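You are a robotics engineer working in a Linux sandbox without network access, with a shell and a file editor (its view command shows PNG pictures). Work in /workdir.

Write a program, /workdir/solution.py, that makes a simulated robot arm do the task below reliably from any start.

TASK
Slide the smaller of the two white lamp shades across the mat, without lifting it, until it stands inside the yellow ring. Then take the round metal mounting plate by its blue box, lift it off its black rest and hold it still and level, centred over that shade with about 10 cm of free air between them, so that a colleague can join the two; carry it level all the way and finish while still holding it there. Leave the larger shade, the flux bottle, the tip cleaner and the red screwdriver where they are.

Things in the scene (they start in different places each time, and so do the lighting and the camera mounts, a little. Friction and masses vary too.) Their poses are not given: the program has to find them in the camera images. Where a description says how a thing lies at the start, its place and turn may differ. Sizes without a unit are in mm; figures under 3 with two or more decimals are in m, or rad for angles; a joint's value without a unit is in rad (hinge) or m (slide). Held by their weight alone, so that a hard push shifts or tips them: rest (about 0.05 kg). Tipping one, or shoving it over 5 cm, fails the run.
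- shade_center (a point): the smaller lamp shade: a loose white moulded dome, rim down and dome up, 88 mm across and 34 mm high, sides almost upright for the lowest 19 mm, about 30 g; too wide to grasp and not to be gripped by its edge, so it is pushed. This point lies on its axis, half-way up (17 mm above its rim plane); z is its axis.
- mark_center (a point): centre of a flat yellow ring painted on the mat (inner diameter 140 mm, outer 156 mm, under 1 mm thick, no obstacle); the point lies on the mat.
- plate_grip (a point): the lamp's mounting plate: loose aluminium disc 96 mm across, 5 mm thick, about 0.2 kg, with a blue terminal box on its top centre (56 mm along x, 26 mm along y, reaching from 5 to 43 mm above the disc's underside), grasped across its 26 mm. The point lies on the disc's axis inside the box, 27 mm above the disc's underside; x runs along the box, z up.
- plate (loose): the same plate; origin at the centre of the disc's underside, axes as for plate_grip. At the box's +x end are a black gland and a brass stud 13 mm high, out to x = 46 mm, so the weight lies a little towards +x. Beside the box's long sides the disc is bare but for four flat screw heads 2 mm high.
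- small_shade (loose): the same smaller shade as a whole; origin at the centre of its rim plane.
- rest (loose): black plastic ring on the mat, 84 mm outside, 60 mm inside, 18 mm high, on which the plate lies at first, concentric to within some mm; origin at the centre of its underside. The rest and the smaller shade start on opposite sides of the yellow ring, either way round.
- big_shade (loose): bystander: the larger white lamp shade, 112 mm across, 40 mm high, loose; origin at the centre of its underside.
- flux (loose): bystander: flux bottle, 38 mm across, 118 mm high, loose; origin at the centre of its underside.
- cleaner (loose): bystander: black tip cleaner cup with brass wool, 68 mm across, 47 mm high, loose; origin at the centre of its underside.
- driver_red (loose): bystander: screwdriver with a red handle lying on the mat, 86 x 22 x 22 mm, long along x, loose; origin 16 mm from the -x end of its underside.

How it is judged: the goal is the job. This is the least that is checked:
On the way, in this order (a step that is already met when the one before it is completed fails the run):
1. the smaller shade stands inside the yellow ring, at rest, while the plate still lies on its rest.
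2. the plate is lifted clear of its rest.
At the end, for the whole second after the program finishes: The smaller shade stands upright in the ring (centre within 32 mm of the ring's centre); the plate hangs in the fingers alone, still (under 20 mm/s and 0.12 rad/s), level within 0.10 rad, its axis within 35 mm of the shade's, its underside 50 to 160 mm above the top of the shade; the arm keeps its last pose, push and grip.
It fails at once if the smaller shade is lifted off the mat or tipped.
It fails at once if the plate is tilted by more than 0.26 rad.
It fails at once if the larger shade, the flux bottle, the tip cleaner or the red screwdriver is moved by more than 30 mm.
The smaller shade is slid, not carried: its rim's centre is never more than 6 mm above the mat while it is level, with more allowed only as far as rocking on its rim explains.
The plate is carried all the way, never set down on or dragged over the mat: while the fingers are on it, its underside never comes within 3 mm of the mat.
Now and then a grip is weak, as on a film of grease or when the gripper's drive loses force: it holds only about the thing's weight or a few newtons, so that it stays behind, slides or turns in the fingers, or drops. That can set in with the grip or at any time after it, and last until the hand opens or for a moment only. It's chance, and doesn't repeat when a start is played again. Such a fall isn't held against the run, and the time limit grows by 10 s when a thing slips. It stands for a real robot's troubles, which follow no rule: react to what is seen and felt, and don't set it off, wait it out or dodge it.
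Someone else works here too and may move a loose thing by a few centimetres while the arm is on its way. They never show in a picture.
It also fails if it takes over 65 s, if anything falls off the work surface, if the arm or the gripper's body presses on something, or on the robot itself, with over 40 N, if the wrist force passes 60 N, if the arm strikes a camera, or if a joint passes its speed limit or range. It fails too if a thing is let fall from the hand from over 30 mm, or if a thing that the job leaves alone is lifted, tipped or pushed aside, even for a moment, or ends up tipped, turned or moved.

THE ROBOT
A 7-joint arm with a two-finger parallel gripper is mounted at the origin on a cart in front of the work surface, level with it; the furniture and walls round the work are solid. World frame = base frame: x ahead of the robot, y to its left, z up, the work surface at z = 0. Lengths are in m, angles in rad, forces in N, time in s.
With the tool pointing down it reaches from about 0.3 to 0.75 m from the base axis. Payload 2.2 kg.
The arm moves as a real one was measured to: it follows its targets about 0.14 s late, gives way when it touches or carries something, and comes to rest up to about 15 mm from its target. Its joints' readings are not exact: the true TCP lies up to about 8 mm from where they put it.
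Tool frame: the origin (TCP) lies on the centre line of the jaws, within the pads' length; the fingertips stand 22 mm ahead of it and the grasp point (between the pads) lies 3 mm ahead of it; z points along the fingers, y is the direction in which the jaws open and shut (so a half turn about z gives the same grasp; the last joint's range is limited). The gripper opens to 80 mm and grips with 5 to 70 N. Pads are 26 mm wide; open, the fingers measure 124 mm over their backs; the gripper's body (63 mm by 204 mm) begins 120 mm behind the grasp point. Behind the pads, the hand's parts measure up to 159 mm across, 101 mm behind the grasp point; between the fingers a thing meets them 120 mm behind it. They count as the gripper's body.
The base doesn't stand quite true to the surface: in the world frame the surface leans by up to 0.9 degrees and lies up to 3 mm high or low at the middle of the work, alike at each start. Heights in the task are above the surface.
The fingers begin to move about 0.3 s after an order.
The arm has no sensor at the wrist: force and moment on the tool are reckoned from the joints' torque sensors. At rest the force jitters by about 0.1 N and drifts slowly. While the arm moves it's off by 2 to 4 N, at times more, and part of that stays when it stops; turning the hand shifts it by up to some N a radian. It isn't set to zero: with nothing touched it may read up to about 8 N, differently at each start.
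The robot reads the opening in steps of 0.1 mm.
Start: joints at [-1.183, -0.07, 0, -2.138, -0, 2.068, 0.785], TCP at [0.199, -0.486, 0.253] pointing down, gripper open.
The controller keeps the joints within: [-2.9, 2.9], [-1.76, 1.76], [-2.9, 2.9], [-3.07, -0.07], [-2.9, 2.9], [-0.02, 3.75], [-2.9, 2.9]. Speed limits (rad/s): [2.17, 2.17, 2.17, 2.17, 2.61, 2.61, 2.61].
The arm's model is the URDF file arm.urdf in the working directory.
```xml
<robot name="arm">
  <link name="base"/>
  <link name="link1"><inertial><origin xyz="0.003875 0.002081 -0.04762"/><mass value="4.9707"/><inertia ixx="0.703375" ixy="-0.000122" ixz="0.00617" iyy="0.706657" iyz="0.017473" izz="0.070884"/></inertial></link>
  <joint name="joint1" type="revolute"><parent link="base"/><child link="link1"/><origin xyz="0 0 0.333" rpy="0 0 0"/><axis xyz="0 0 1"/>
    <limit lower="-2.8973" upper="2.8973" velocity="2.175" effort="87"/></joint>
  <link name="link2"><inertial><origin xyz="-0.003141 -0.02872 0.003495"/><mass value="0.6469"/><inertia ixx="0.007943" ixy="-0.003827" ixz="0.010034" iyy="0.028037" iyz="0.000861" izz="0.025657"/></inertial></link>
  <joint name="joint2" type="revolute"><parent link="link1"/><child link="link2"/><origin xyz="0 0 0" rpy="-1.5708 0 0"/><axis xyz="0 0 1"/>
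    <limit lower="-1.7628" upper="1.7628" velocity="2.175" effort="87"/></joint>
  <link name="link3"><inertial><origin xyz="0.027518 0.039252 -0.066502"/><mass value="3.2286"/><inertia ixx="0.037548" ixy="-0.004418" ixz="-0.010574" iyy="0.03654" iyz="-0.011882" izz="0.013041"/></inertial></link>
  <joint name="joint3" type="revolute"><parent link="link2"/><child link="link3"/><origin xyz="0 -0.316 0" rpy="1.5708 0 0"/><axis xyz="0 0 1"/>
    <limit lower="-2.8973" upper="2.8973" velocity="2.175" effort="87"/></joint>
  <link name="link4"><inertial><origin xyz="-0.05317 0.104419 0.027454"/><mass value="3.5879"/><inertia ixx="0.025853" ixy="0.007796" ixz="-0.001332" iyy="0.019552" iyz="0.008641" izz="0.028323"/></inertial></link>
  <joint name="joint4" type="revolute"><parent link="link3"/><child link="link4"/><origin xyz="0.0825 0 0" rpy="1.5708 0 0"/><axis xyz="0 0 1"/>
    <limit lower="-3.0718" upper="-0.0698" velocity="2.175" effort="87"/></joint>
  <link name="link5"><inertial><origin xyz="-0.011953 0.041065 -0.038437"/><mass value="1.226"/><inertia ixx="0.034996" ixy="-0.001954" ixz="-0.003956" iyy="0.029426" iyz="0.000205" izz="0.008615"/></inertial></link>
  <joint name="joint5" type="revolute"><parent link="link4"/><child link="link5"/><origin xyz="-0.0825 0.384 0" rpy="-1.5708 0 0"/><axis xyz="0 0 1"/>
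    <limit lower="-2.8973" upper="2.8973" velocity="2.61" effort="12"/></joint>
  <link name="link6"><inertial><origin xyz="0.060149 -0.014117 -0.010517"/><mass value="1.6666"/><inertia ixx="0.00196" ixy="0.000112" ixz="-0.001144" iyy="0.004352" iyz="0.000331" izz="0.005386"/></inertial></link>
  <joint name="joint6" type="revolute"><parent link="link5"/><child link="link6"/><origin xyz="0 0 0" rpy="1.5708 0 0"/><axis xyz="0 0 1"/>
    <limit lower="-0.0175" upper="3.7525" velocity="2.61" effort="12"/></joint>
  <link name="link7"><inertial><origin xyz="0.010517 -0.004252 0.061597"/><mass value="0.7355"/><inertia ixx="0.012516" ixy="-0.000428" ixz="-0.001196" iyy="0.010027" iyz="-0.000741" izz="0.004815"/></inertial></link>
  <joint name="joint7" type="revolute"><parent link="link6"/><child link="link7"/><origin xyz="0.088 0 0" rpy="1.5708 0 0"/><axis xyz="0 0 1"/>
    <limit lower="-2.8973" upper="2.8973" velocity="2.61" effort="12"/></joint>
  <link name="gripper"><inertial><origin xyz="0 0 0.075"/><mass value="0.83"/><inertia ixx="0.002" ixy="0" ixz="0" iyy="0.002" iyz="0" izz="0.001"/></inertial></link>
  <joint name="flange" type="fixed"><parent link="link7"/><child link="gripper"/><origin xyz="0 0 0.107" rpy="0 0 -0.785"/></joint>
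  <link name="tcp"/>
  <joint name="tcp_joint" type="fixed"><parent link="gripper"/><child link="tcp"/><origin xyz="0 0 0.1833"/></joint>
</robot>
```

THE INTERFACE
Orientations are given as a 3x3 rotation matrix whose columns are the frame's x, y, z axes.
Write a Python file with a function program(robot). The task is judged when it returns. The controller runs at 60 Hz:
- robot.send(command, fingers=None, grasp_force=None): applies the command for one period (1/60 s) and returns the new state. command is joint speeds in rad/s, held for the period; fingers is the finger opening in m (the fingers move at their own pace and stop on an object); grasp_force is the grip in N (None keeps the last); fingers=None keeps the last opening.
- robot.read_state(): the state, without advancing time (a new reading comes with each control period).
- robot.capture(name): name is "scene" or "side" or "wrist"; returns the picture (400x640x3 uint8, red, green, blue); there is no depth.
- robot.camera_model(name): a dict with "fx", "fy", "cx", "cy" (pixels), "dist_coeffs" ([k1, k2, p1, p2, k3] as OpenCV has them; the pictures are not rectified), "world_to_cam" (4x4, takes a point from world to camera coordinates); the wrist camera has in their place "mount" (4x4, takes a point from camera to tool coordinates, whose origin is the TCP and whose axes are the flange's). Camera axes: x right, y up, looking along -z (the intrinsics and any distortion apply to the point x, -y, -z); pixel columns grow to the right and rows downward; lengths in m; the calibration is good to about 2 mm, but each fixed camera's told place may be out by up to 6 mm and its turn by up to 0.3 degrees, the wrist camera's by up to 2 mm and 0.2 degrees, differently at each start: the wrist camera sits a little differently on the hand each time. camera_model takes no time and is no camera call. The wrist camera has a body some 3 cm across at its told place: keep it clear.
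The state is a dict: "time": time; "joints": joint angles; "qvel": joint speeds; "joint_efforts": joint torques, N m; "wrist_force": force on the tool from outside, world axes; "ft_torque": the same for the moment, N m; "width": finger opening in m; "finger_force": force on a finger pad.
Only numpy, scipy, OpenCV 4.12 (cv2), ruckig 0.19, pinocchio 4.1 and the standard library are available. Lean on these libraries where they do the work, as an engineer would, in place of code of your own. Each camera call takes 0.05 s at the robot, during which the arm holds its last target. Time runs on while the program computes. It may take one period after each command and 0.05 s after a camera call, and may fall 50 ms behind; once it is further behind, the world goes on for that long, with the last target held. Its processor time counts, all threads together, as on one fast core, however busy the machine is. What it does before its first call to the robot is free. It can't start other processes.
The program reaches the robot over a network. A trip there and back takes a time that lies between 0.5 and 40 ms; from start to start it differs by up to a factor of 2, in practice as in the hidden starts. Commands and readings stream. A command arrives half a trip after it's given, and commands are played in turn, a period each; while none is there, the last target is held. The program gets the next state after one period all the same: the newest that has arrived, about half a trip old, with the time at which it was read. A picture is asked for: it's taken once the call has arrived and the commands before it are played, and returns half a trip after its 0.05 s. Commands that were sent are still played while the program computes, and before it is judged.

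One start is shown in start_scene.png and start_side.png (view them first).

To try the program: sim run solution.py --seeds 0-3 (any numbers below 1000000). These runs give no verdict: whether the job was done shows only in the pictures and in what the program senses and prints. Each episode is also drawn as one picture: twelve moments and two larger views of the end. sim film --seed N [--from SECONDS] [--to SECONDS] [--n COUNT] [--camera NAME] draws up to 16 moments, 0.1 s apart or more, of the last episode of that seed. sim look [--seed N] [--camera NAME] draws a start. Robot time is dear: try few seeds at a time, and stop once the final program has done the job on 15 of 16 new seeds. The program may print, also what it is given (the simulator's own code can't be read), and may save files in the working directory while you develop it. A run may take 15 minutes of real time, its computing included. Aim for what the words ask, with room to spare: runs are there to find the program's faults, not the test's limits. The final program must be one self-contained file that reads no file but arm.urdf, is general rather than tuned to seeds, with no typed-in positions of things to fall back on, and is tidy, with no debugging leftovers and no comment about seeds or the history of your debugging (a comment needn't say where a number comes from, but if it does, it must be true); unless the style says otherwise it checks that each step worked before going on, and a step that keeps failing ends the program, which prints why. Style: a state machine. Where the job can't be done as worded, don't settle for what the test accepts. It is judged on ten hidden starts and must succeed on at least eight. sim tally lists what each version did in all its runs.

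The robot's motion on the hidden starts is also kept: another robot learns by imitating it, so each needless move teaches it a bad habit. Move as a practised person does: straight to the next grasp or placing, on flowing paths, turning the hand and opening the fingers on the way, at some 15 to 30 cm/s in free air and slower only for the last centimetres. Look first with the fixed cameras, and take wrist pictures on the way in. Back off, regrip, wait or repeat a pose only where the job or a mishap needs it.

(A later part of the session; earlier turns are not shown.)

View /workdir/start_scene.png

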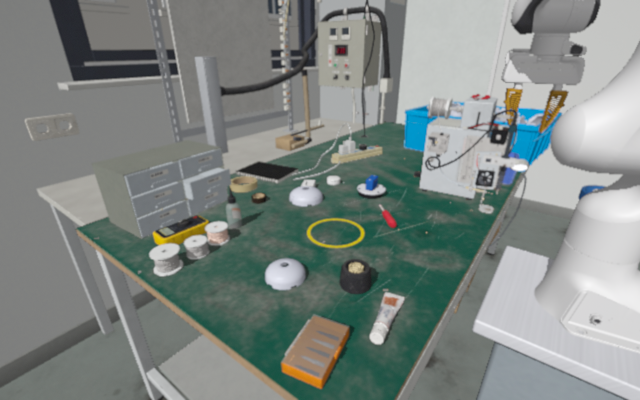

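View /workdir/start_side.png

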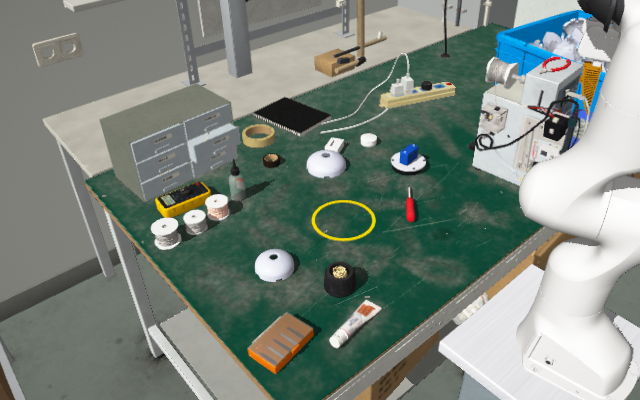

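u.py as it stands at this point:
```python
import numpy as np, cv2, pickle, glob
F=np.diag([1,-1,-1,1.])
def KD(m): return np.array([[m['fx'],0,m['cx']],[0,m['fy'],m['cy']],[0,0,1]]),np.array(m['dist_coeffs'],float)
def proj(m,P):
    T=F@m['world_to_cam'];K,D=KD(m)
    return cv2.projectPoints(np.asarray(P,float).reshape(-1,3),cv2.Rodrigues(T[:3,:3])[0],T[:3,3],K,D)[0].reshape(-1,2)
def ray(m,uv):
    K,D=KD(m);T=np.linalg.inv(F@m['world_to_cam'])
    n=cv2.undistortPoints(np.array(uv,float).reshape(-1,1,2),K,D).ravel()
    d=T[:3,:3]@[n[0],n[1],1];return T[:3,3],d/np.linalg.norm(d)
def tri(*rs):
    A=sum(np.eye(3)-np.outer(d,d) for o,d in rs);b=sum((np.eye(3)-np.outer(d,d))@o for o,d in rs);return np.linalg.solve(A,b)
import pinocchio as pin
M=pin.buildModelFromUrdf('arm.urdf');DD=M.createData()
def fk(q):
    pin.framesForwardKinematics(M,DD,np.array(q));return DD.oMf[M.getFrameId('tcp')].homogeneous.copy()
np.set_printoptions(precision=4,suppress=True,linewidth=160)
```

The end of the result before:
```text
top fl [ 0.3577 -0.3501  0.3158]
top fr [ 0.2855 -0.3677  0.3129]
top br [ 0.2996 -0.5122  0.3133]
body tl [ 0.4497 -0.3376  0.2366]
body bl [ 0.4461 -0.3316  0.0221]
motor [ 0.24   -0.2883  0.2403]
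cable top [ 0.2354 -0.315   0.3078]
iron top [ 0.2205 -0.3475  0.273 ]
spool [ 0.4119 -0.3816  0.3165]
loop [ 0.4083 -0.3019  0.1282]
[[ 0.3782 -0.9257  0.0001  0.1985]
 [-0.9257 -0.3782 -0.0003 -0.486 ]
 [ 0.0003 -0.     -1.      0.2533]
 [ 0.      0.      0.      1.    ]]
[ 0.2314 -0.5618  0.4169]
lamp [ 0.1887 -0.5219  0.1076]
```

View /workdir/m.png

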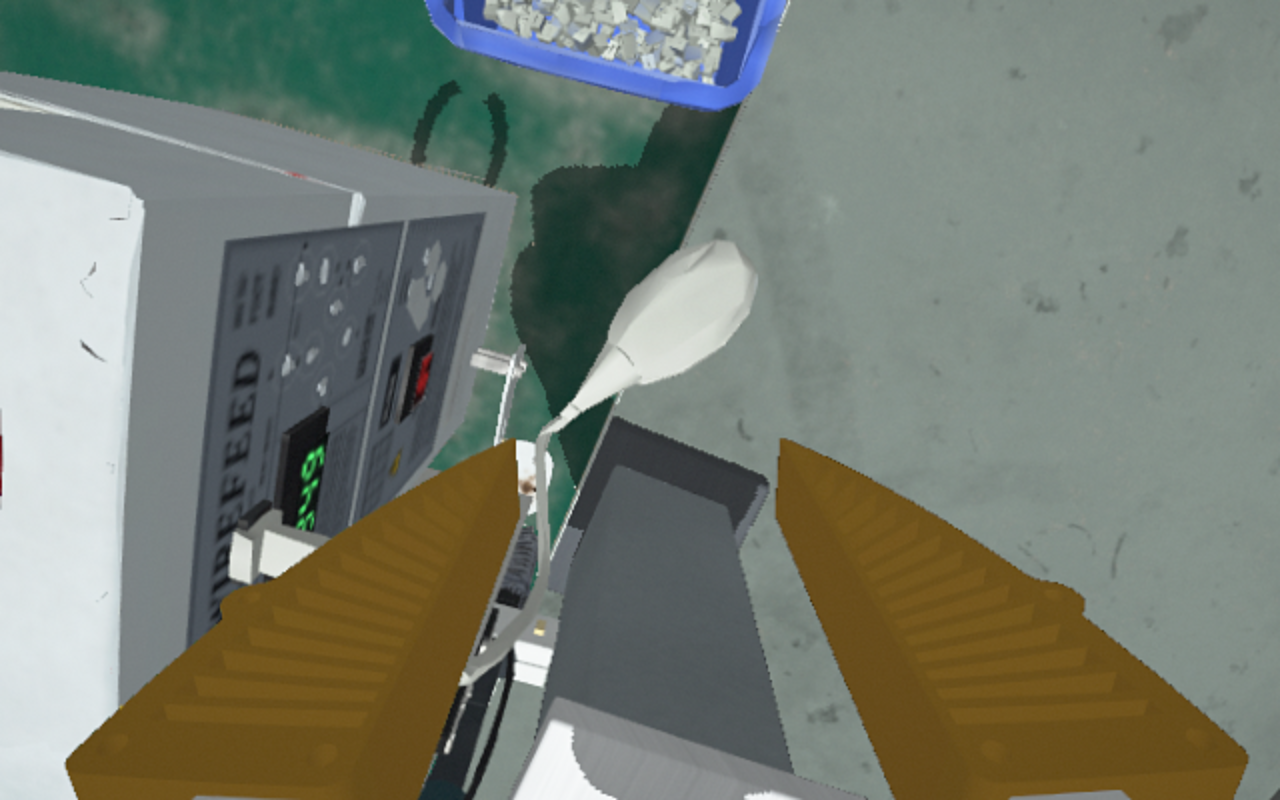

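```bash
cd /workdir; mkdir -p L; for s in $(seq 0 59); do for c in side scene; do f=$(sim look --seed $s --camera $c | awk '{print $2}'); mv $f L/${c}_$s.png; done; done; ls L | wc -l
```

```bash
cd /workdir; cat > survey.py <<'E'
import numpy as np, cv2, pickle, pinocchio as pin
from scipy.interpolate import BSpline
M=pin.buildModelFromUrdf('arm.urdf');D=M.createData();FID=M.getFrameId('tcp')
def program(robot):
    s=robot.read_state();q=s['joints'].copy();log=[];pics=[]
    pin.framesForwardKinematics(M,D,q);T=D.oMf[FID]
    cur=np.r_[T.translation,np.arctan2(T.rotation[1,0],T.rotation[0,0])]
    def step(p,f):
        nonlocal q
        J=pin.computeFrameJacobian(M,D,q,FID,pin.LOCAL_WORLD_ALIGNED);pin.framesForwardKinematics(M,D,q);T=D.oMf[FID]
        c,s_=np.cos(p[3]),np.sin(p[3]);R=np.array([[c,s_,0],[s_,-c,0],[0,0,-1]])
        e=np.r_[p[:3]-T.translation,pin.log3(R@T.rotation.T),-q[2]*.1]
        dq=np.linalg.solve(np.vstack([J,np.eye(7)[2]]),e)
        q=q+dq;st=robot.send(dq*60,fingers=f);log.append((p.copy(),q.copy(),st))
    def cap(n='wrist'):
        a=robot.read_state();im=robot.capture(n);pics.append((n,im,a,robot.read_state(),len(log)))
    def move(pts,T,f,caps=(),rest=50):
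        nonlocal cur
        P=np.array([cur]+pts);k=min(2,len(P)-1)
        sp=BSpline(np.r_[[0]*k,np.linspace(0,1,len(P)-k+1),[1]*k],P,k);n=int(T*60)
        for i in range(1,n+1):
            u=i/n;step(sp(u*u*(3-2*u)),f)
            if i in [int(c*n) for c in caps]:cap()
        cur=P[-1]
        for i in range(rest):step(cur,f)
        cap()
    h=np.pi/2
    move([[.19,-.48,.42,-1.18],[.3,-.25,.42,0],[.54,-.03,.3,h]],4,.05)
    move([[.54,-.05,.15,h]],1.2,.05,(.5,))
    move([[.54,.22,.15,h]],1.6,.05,(.2,.35,.7))
    move([[.54,.37,.09,h]],1.3,.05,(.5,));cap('side');cap('scene')
    move([[.54,.37,.04,h]],1.,.05)
    move([[.54,.08,.04,h]],3.,.05,(.5,.8));cap('side');cap('scene')
    move([[.54,.11,.04,h],[.54,.11,.16,h],[.58,-.2,.16,h]],3.,.07,(.35,.5));cap('side');cap('scene')
    move([[.585,-.17,.11,2.2]],1.5,.07)
    pickle.dump(dict(log=log,pics=pics,m={n:robot.camera_model(n) for n in('scene','side','wrist')}),open('/workdir/d/survey.pkl','wb'))
E
sim run survey.py --seeds 0; python3 -c "
from u import *
d=pickle.load(open('d/survey.pkl','rb'))
im=[p[1][...,::-1] for p in d['pics']];print(len(im));im+=[im[0]*0]*(-len(im)%3)
cv2.imwrite('m.png',np.vstack([np.hstack(im[i:i+3]) for i in range(0,12,3)]))
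cv2.imwrite('m2.png',np.vstack([np.hstack(im[i:i+3]) for i in range(12,len(im),3)]))
for p in d['pics']: print(p[0],p[2]['time'],p[3]['time'],d['log'][min(p[4],len(d['log'])-1)][2]['time'])
for p,q,s in d['log'][::15]:
    T=fk(s['joints']);print('%.2f'%s['time'],p.round(3),((T[:3,3]-p[:3])*1e3).round(1),(pin.log3(T[:3,:3]@fk(q)[:3,:3].T)*1e3).round(),((s['joints']-q)*1e3).round(),s['wrist_force'].round(1))
"
```

View /workdir/m.png

View /workdir/m2.png

```text
120
```

```text
seed 0: ran (25.94 s)
  peaks (forces smoothed over 0.04 s; joint_speed as a share of its limit): {'wrist_N': 1.32, 'joint_speed': 0.32}
seed 0 drawn, picture: /workdir/pics/film_3_0.png
1 run
23
wrist 4.8333 4.8917 4.9083
wrist 5.4917 5.55 5.5667
wrist 6.9833 7.0417 7.0583
wrist 7.3583 7.4167 7.4333
wrist 7.65 7.7083 7.725
wrist 8.275 8.3333 8.35
wrist 9.65 9.7083 9.725
wrist 10.3583 10.4167 10.4333
wrist 11.9 11.9583 12.0917
side 11.9583 12.0167 12.0917
scene 12.0167 12.075 12.0917
wrist 13.9083 13.9667 13.9833
wrist 15.4667 15.525 15.5417
wrist 16.425 16.4833 16.5
wrist 17.9167 17.975 18.1083
side 17.975 18.0333 18.1083
scene 18.0333 18.0917 18.1083
wrist 19.125 19.1917 19.2083
wrist 19.6583 19.725 19.7417
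wrist 22.0583 22.125 22.2583
side 22.125 22.1833 22.2583
scene 22.1833 22.2417 22.2583
wrist 24.575 24.6417 24.575
0.02 [ 0.199 -0.486  0.253 -1.183] [ 0. -0. -0.] [-0. -0.  0.] [ 0. -0. -0. -0.  0.  0. -0.] [ 1.4  1.1 -1.8]
0.27 [ 0.198 -0.486  0.262 -1.182] [ 0.4 -0.4 -8.4] [-0. -0. -1.] [  0.   8.  -0. -13.   0.  21.   1.] [ 1.3  1.  -1.9]
0.52 [ 0.197 -0.484  0.282 -1.178] [  1.   -2.  -23.1] [ 3.  1. -5.] [  0.  26.   0. -30.   0.  52.   6.] [ 0.8  1.  -3.8]
0.77 [ 0.198 -0.48   0.311 -1.16 ] [  0.3  -4.7 -26.9] [  4.   2. -22.] [ -3.  32.   0. -33.   0.  60.  19.] [ 0.3  1.8 -2.2]
1.02 [ 0.2   -0.471  0.343 -1.12 ] [ -1.6  -7.6 -26.5] [  3.   2. -40.] [-10.  30.   2. -34.   0.  61.  31.] [ 0.8  1.2 -2.7]
1.27 [ 0.205 -0.456  0.374 -1.048] [ -3.3 -11.6 -24.7] [  3.   2. -60.] [-18.  33.   3. -27.   0.  57.  45.] [ 0.3  1.  -1.7]
1.52 [ 0.214 -0.433  0.399 -0.935] [ -5.1 -16.8 -20.7] [  3.   3. -84.] [-28.  40.   4. -10.   0.  47.  60.] [-0.4  1.3 -1.7]
1.77 [ 0.228 -0.402  0.415 -0.778] [ -6.8 -22.8 -14.4] [   4.    4. -111.] [-41.  52.   5.  15.   0.  32.  75.] [-0.9  1.5 -3.6]
2.02 [ 0.246 -0.362  0.42  -0.575] [ -6.8 -31.   -2.8] [   4.    5. -138.] [-57.  72.   7.  61.   0.   5.  88.] [-2.9  1.2 -2. ]
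2.27 [ 0.274 -0.315  0.415 -0.317] [-10.6 -36.3   3.8] [   4.    8. -173.] [-81.  75.   9.  77.   0. -10. 100.] [-4.5  0.3 -1.7]
2.52 [ 0.313 -0.263  0.403 -0.002] [-18.1 -35.5   8.3] [   8.   17. -206.] [-104.   52.   11.   69.    0.  -35.  112.] [-4.5 -0.6 -1.7]
2.77 [ 0.36  -0.208  0.384  0.349] [-22.8 -34.7  11.3] [   3.   17. -226.] [-112.   16.   13.   46.    0.  -46.  126.] [-5.2 -1.3 -2.9]
3.02 [ 0.411 -0.154  0.362  0.708] [-29.7 -30.   14.8] [  -4.    4. -230.] [-103.  -46.   13.   -2.    0.  -46.  139.] [-5.9 -4.2 -2.5]
3.27 [ 0.461 -0.105  0.339  1.045] [-32.8 -25.3  13.8] [  -6.   -5. -214.] [-84. -86.  13. -48.   0. -32. 143.] [-6.1 -5.7 -1.3]
3.52 [ 0.503 -0.065  0.319  1.324] [-31.7 -19.2   7.2] [  -4.   -3. -177.] [-61. -92.  13. -78.   0. -11. 129.] [-5.2 -6.8 -2.9]
3.77 [ 0.531 -0.039  0.305  1.51 ] [-23.3 -11.4   3. ] [  -2.   -0. -120.] [-38. -69.  13. -69.   0.   0.  95.] [-3.8 -9.  -1.9]
4.02 [ 0.54  -0.03   0.3    1.571] [-10.6  -1.3  -3.6] [ -1.   5. -45.] [-16. -25.  13. -37.   0.   7.  42.] [-3.6 -6.8 -2.3]
4.27 [ 0.54  -0.03   0.3    1.571] [-4.9  1.1 -5.1] [ -0.   6. -17.] [-11.  -7.  13. -21.   0.   7.  18.] [-2.8 -8.7 -2.5]
4.52 [ 0.54  -0.03   0.3    1.571] [-4.3  0.7 -4.2] [ -1.   4. -14.] [-11.  -7.  12. -19.   0.   7.  15.] [-3.5 -8.8 -3.4]
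4.77 [ 0.54  -0.03   0.3    1.571] [-4.3  0.7 -4.2] [ -1.   4. -14.] [-11.  -7.  12. -19.   0.   7.  15.] [-3.6 -8.8 -3.3]
5.08 [ 0.54  -0.031  0.291  1.571] [-4.3  1.9  5.1] [ -1.   4. -14.] [ -9. -12.  12.  -0.   0. -16.  17.] [-3.7 -9.  -2.8]
5.33 [ 0.54  -0.036  0.255  1.571] [-0.4  4.5 26. ] [ -0.   1. -13.] [ -0. -20.   8.  44.   0. -65.  22.] [-3.7 -7.9 -2.9]
5.63 [ 0.54  -0.042  0.209  1.571] [ 0.7  5.7 19.1] [  0.   7. -12.] [ 11. -15.  -1.  35.   0. -57.  23.] [-3.8 -8.2 -2.8]
5.88 [ 0.54  -0.047  0.169  1.571] [ 1.1  7.4 22.7] [  0.   4. -11.] [ 20. -26.  -6.  31.   0. -62.  25.] [-2.8 -9.3 -1.7]
6.13 [ 0.54  -0.05   0.15   1.571] [-0.1  5.4  6.9] [ -0.   8. -11.] [ 17.  -7.  -7.  13.   0. -28.  21.] [-3.7 -9.4 -3.4]
6.38 [ 0.54  -0.05   0.15   1.571] [-0.   4.1 -2.6] [  0.  11. -11.] [ 15.  10.  -7.   9.   0. -10.  19.] [-2.8 -8.1 -1.7]
6.63 [ 0.54  -0.05   0.15   1.571] [ 0.3  4.1 -2.5] [ -0.  10. -11.] [15. 10. -7.  9.  0. -9. 19.] [-3.1 -8.1 -1.9]
6.88 [ 0.54  -0.05   0.15   1.571] [ 0.3  4.1 -2.5] [ -0.  10. -11.] [15. 10. -7.  9.  0. -9. 19.] [-3.2 -8.  -2.1]
7.19 [ 0.54  -0.043  0.15   1.571] [ 0.3 -2.6 -2.5] [ -0.  10. -11.] [ 3. 12. -7. 11.  0. -9.  7.] [-3.2 -8.  -2.1]
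7.50 [ 0.54  -0.008  0.15   1.571] [  1.4 -22.5  -2.5] [ 1. 10.  8.] [-41.  16.  -0.  17.   0. -11. -49.] [-2.5 -8.7 -1.6]
7.81 [0.54  0.047 0.15  1.571] [  1.8 -27.4  -2.5] [ 0. 10. 14.] [-54.  11.   4.  10.   0.  -9. -65.] [-2.6 -9.5 -2.3]
8.06 [0.54  0.11  0.15  1.571] [ -2.  -38.6  -2.3] [-1.  8. 13.] [-74. -13.   4. -23.   0.   1. -82.] [-2.4 -9.4 -2.6]
8.37 [0.54  0.168 0.15  1.571] [ -6.6 -20.2   0.3] [ 2. -3. 16.] [-37. -35.   6. -48.   0.  16. -47.] [-3.  -8.1 -2.6]
8.62 [0.54  0.208 0.15  1.571] [ -4.9 -23.1  -0.8] [ 4. -8. 15.] [-41. -38.   6. -58.   0.  29. -50.] [ -3.3 -10.2  -2.7]
8.87 [0.54  0.22  0.15  1.571] [-4.1 -5.3 -1.7] [ 4. -7. 16.] [-12. -19.   6. -33.   0.  23. -22.] [-3.3 -7.9 -2.3]
9.12 [0.54  0.22  0.15  1.571] [-2.8 -1.4 -2.5] [ 4. -6. 16.] [ -6.  -9.   5. -22.   0.  20. -16.] [ -4.2 -10.1  -2.3]
9.37 [0.54  0.22  0.15  1.571] [-2.6 -1.7 -2.4] [ 3. -6. 15.] [ -6.  -9.   4. -22.   0.  20. -16.] [-3.9 -9.7 -1.9]
9.62 [0.54  0.22  0.15  1.571] [-2.6 -1.7 -2.4] [ 3. -6. 15.] [ -6.  -9.   4. -22.   0.  20. -16.] [-4.  -9.8 -1.9]
9.93 [0.54  0.231 0.146 1.571] [ -2.5 -12.4   1.8] [ 3. -6. 14.] [-23. -26.   4. -34.   0.  15. -33.] [ -3.8 -10.5  -0.9]
10.18 [0.54  0.264 0.132 1.571] [ -4.6 -28.2   9.2] [ 2. -1. 12.] [-44. -58.   4. -59.   0.   3. -53.] [ -2.7 -10.5  -2.7]
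10.48 [0.54  0.306 0.115 1.571] [ -7.9 -22.9   7.6] [-1.  5. 15.] [-31. -57.   4. -63.   0.   2. -42.] [-3.7 -7.6 -2.2]
10.73 [0.54  0.345 0.1   1.571] [ -7.2 -28.6   9. ] [-1.  6. 14.] [-37. -67.   4. -79.   0.   6. -47.] [-3.7 -9.2 -2.3]
10.98 [0.54  0.368 0.091 1.571] [ -7.1 -17.    4.2] [-1.  5. 15.] [-20. -45.   4. -60.   0.  10. -31.] [-2.8 -8.9 -3. ]
11.23 [0.54  0.37  0.09  1.571] [-4.9 -4.1 -2.8] [-0.  4. 16.] [ -6. -10.   4. -25.   0.  11. -17.] [-4.  -8.7 -3.2]
11.48 [0.54  0.37  0.09  1.571] [-3.1 -3.2 -2.3] [ 1.  2. 15.] [ -6.  -8.   4. -19.   0.  11. -17.] [-4.2 -9.  -3.3]
11.73 [0.54  0.37  0.09  1.571] [-2.9 -3.1 -2.1] [ 1.  2. 15.] [ -6.  -8.   4. -19.   0.  11. -17.] [-3.9 -8.7 -3. ]
12.16 [0.54  0.37  0.089 1.571] [-2.9 -3.1 -1.2] [ 1.  2. 15.] [ -6.  -9.   4. -19.   0.   9. -17.] [-3.8 -8.7 -3.1]
12.41 [0.54  0.37  0.077 1.571] [-3.6 -3.6  8.4] [-1.  4. 15.] [ -6. -24.   4. -15.   0. -14. -17.] [-4.2 -8.6 -2.5]
12.66 [0.54  0.37  0.059 1.571] [-3.4 -3.4 12.1] [-2.  6. 15.] [ -6. -29.   4. -11.   0. -24. -17.] [-2.6 -8.9 -1.9]
12.91 [0.54  0.37  0.044 1.571] [-3.2 -3.2  7.3] [-2.  7. 15.] [ -6. -20.   4. -10.   0. -17. -17.] [-3.4 -9.3 -1.8]
13.16 [0.54  0.37  0.04  1.571] [-3.5 -3.4 -1. ] [-3.  9. 15.] [ -6.  -5.   4. -10.   0.  -4. -17.] [-2.9 -8.5 -2.2]
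13.41 [0.54  0.37  0.04  1.571] [-3.4 -3.3 -1.9] [-3.  8. 15.] [ -6.  -4.   4. -10.   0.  -2. -17.] [-3.9 -9.2 -1.8]
13.66 [0.54  0.37  0.04  1.571] [-3.4 -3.3 -1.9] [-3.  8. 15.] [ -6.  -4.   4. -10.   0.  -2. -17.] [-3.9 -9.1 -1.8]
13.91 [0.54  0.37  0.04  1.571] [-3.4 -3.3 -1.9] [-3.  8. 15.] [ -6.  -4.   4. -10.   0.  -2. -17.] [-3.9 -9.  -1.7]
14.22 [0.54  0.364 0.04  1.571] [-3.   1.8 -1.9] [-3.  8. 14.] [  2.   5.   3.   5.   0.  -8. -10.] [-4.1 -8.8 -1.8]
14.47 [0.54  0.349 0.04  1.571] [ 0.8 12.  -2.2] [-7.  5.  6.] [ 21.  27.  -6.  42.   0. -23.  10.] [-3.2 -8.7 -1.8]
14.72 [0.54  0.325 0.04  1.571] [ 5.2 20.1 -7.8] [-8.  4. -9.] [ 33.  56.  -9.  75.   0. -27.  34.] [-3.9 -7.5 -2.3]
14.97 [0.54  0.295 0.04  1.571] [  8.   23.3 -10. ] [ -9.   4. -12.] [ 37.  68. -10.  88.   0. -28.  41.] [-3.8 -8.  -2.1]
15.22 [0.54  0.261 0.04  1.571] [ 8.6 24.7 -9.1] [ -9.   5. -12.] [ 42.  67. -11.  87.   0. -29.  45.] [-3.3 -8.4 -2.3]
15.47 [0.54  0.225 0.04  1.571] [ 8.4 24.9 -9. ] [ -9.   7. -12.] [ 45.  64. -11.  82.   0. -27.  48.] [-4.3 -7.9 -2.7]
15.78 [0.54  0.189 0.04  1.571] [ 7.6 23.7 -8.7] [ -8.   8. -12.] [ 46.  58. -11.  71.   0. -24.  48.] [-3.8 -7.2 -3.1]
16.02 [0.54  0.155 0.04  1.571] [ 7.5 22.9 -8.9] [ -8.   9. -12.] [ 47.  55. -11.  65.   0. -21.  49.] [-2.7 -9.1 -2.1]
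16.27 [0.54  0.125 0.04  1.571] [ 7.4 18.8 -8.7] [ -7.  10. -12.] [ 42.  50. -11.  57.   0. -18.  44.] [-2.8 -8.  -2.4]
16.58 [0.54  0.101 0.04  1.571] [ 6.6 11.3 -8.3] [ -7.  11. -13.] [ 31.  43. -11.  45.   0. -14.  33.] [-3.3 -8.4 -2.5]
16.83 [0.54  0.086 0.04  1.571] [ 6.  11.5 -8.2] [ -6.  11. -12.] [ 32.  41. -11.  42.   0. -13.  33.] [-3.  -8.1 -2.1]
17.08 [0.54  0.08  0.04  1.571] [ 5.9  4.6 -8.2] [ -6.  11. -12.] [ 20.  38. -11.  37.   0. -11.  21.] [-3.3 -8.  -0.8]
17.33 [0.54  0.08  0.04  1.571] [ 5.7  2.5 -8. ] [ -6.  11. -12.] [ 16.  36. -11.  35.   0. -11.  18.] [-3.4 -8.2 -2.5]
17.58 [0.54  0.08  0.04  1.571] [ 5.7  2.5 -8. ] [ -6.  11. -12.] [ 16.  36. -11.  35.   0. -11.  18.] [-3.7 -8.9 -2.8]
17.83 [0.54  0.08  0.04  1.571] [ 5.7  2.5 -8. ] [ -6.  11. -12.] [ 16.  36. -11.  35.   0. -11.  18.] [-3.9 -8.7 -2.9]
18.26 [0.54  0.081 0.04  1.571] [ 5.7  1.5 -8. ] [ -6.  11. -12.] [ 14.  36. -11.  34.   0. -10.  16.] [-3.7 -8.8 -2.7]
18.51 [0.54  0.086 0.041 1.571] [ 5.6 -2.9 -8.6] [ -6.  11. -12.] [  5.  36. -11.  32.   0.  -8.   7.] [-3.4 -9.2 -2.1]
18.76 [0.54  0.093 0.044 1.571] [  5.6  -5.8 -10.6] [-3.  9. -5.] [-8. 38. -4. 27.  0.  1. -6.] [-3.9 -8.8 -2.9]
19.01 [0.54  0.101 0.052 1.571] [  6.8  -6.5 -14.5] [-0.  2.  6.] [-13.  44.  -0.  22.   0.  20. -20.] [-3.5 -9.4 -2.9]
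19.32 [0.54  0.107 0.067 1.571] [  6.4  -4.5 -17.6] [ 0. -2. 14.] [-10.  48.  -0.  16.   0.  34. -24.] [-3.9 -9.1 -3.2]
19.57 [0.54  0.11  0.09  1.571] [  4.6  -4.1 -25.2] [-0.  0. 14.] [ -8.  59.  -0.   7.   0.  51. -23.] [-2.  -7.9 -2.1]
19.89 [0.541 0.101 0.118 1.571] [  2.6   5.8 -22.6] [ 0. -1. 14.] [10. 49. -0.  1.  0. 50. -5.] [-3.3 -8.3 -2.6]
20.14 [0.547 0.059 0.139 1.571] [ -1.3  34.1 -20.5] [-1. -0. -2.] [70. 43. -8. -1.  0. 45. 64.] [-3.3 -6.4 -2.9]
20.39 [ 0.556 -0.01   0.151  1.571] [ -2.5  45.5 -14.5] [-2. -2. -9.] [ 96.  17. -13. -19.   0.  39.  92.] [-2.5 -6.7 -1.1]
20.64 [ 0.566 -0.09   0.158  1.571] [-6.1 45.4 -8.2] [ -3.  -5. -11.] [ 94. -22. -16. -56.   0.  39.  91.] [-2.1 -8.9 -3.2]
20.89 [ 0.575 -0.159  0.16   1.571] [-11.1  37.6   0.7] [ -5. -10. -13.] [ 74. -62. -16. -89.   0.  38.  71.] [-3.6 -8.8 -2.7]
21.14 [ 0.58  -0.197  0.16   1.571] [-9.3 18.3  0.3] [ -7.  -9. -14.] [ 41. -48. -16. -71.   0.  34.  39.] [-2.8 -8.7 -2.1]
21.39 [ 0.58  -0.2    0.16   1.571] [-4.3  0.3 -2.9] [ -6.  -6. -14.] [ 15. -13. -16. -29.   0.  23.  14.] [-3.4 -9.  -1.4]
21.64 [ 0.58  -0.2    0.16   1.571] [-2.6  2.  -3. ] [ -5.  -5. -11.] [ 15.  -9. -13. -24.   0.  21.  14.] [-3.1 -7.9 -3.5]
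21.89 [ 0.58  -0.2    0.16   1.571] [-2.5  2.1 -2.9] [ -5.  -5. -11.] [ 15.  -9. -12. -23.   0.  20.  14.] [-3.  -8.  -3.4]
22.32 [ 0.58  -0.2    0.16   1.576] [-2.6  1.8 -2.4] [ -5.  -5. -17.] [ 14. -10. -12. -23.   0.  19.  19.] [-3.1 -7.9 -3.3]
22.57 [ 0.581 -0.196  0.154  1.65 ] [-3.  -0.8  2.8] [ -4.  -4. -60.] [  9. -15. -11. -15.   0.   6.  58.] [-2.8 -9.  -2.2]
22.82 [ 0.582 -0.19   0.143  1.782] [-4.3 -3.   7. ] [ -0.   4. -94.] [ -2. -16.  -5.  -2.   0. -17.  87.] [-2.7 -7.9 -1.7]
23.07 [ 0.583 -0.183  0.131  1.938] [-2.4 -5.1  8.3] [   2.    6. -107.] [ -9. -10.  -0.  11.   0. -27.  98.] [ -1.7 -10.8  -1.6]
23.32 [ 0.584 -0.176  0.119  2.081] [-0.9 -4.6  6.8] [  2.   7. -99.] [ -8.  -4.   0.  15.   0. -27.  91.] [-0.6 -9.4 -2.6]
23.57 [ 0.585 -0.171  0.112  2.178] [-0.6 -3.   4.2] [  2.   7. -70.] [ -5.  -1.   0.  13.   0. -21.  65.] [  0.  -10.9  -2.8]
23.82 [ 0.585 -0.17   0.11   2.2  ] [-0.3 -0.8  0.6] [  2.   8. -26.] [ -2.   4.   0.  10.   0. -14.  24.] [ 0.2 -9.6 -2.6]
24.07 [ 0.585 -0.17   0.11   2.2  ] [-0.2 -0.7  0.3] [  2.   8. -16.] [ -1.   5.   0.  10.   0. -13.  15.] [ 0.3 -9.7 -3.6]
24.32 [ 0.585 -0.17   0.11   2.2  ] [-0.2 -0.7  0.3] [  2.   8. -15.] [ -1.   5.   0.  10.   0. -13.  14.] [ 0.5 -9.9 -3.1]
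24.57 [ 0.585 -0.17   0.11   2.2  ] [-0.2 -0.6  0.3] [  2.   8. -15.] [ -1.   5.   0.  10.   0. -13.  14.] [ 0.4 -9.9 -3.1]
```

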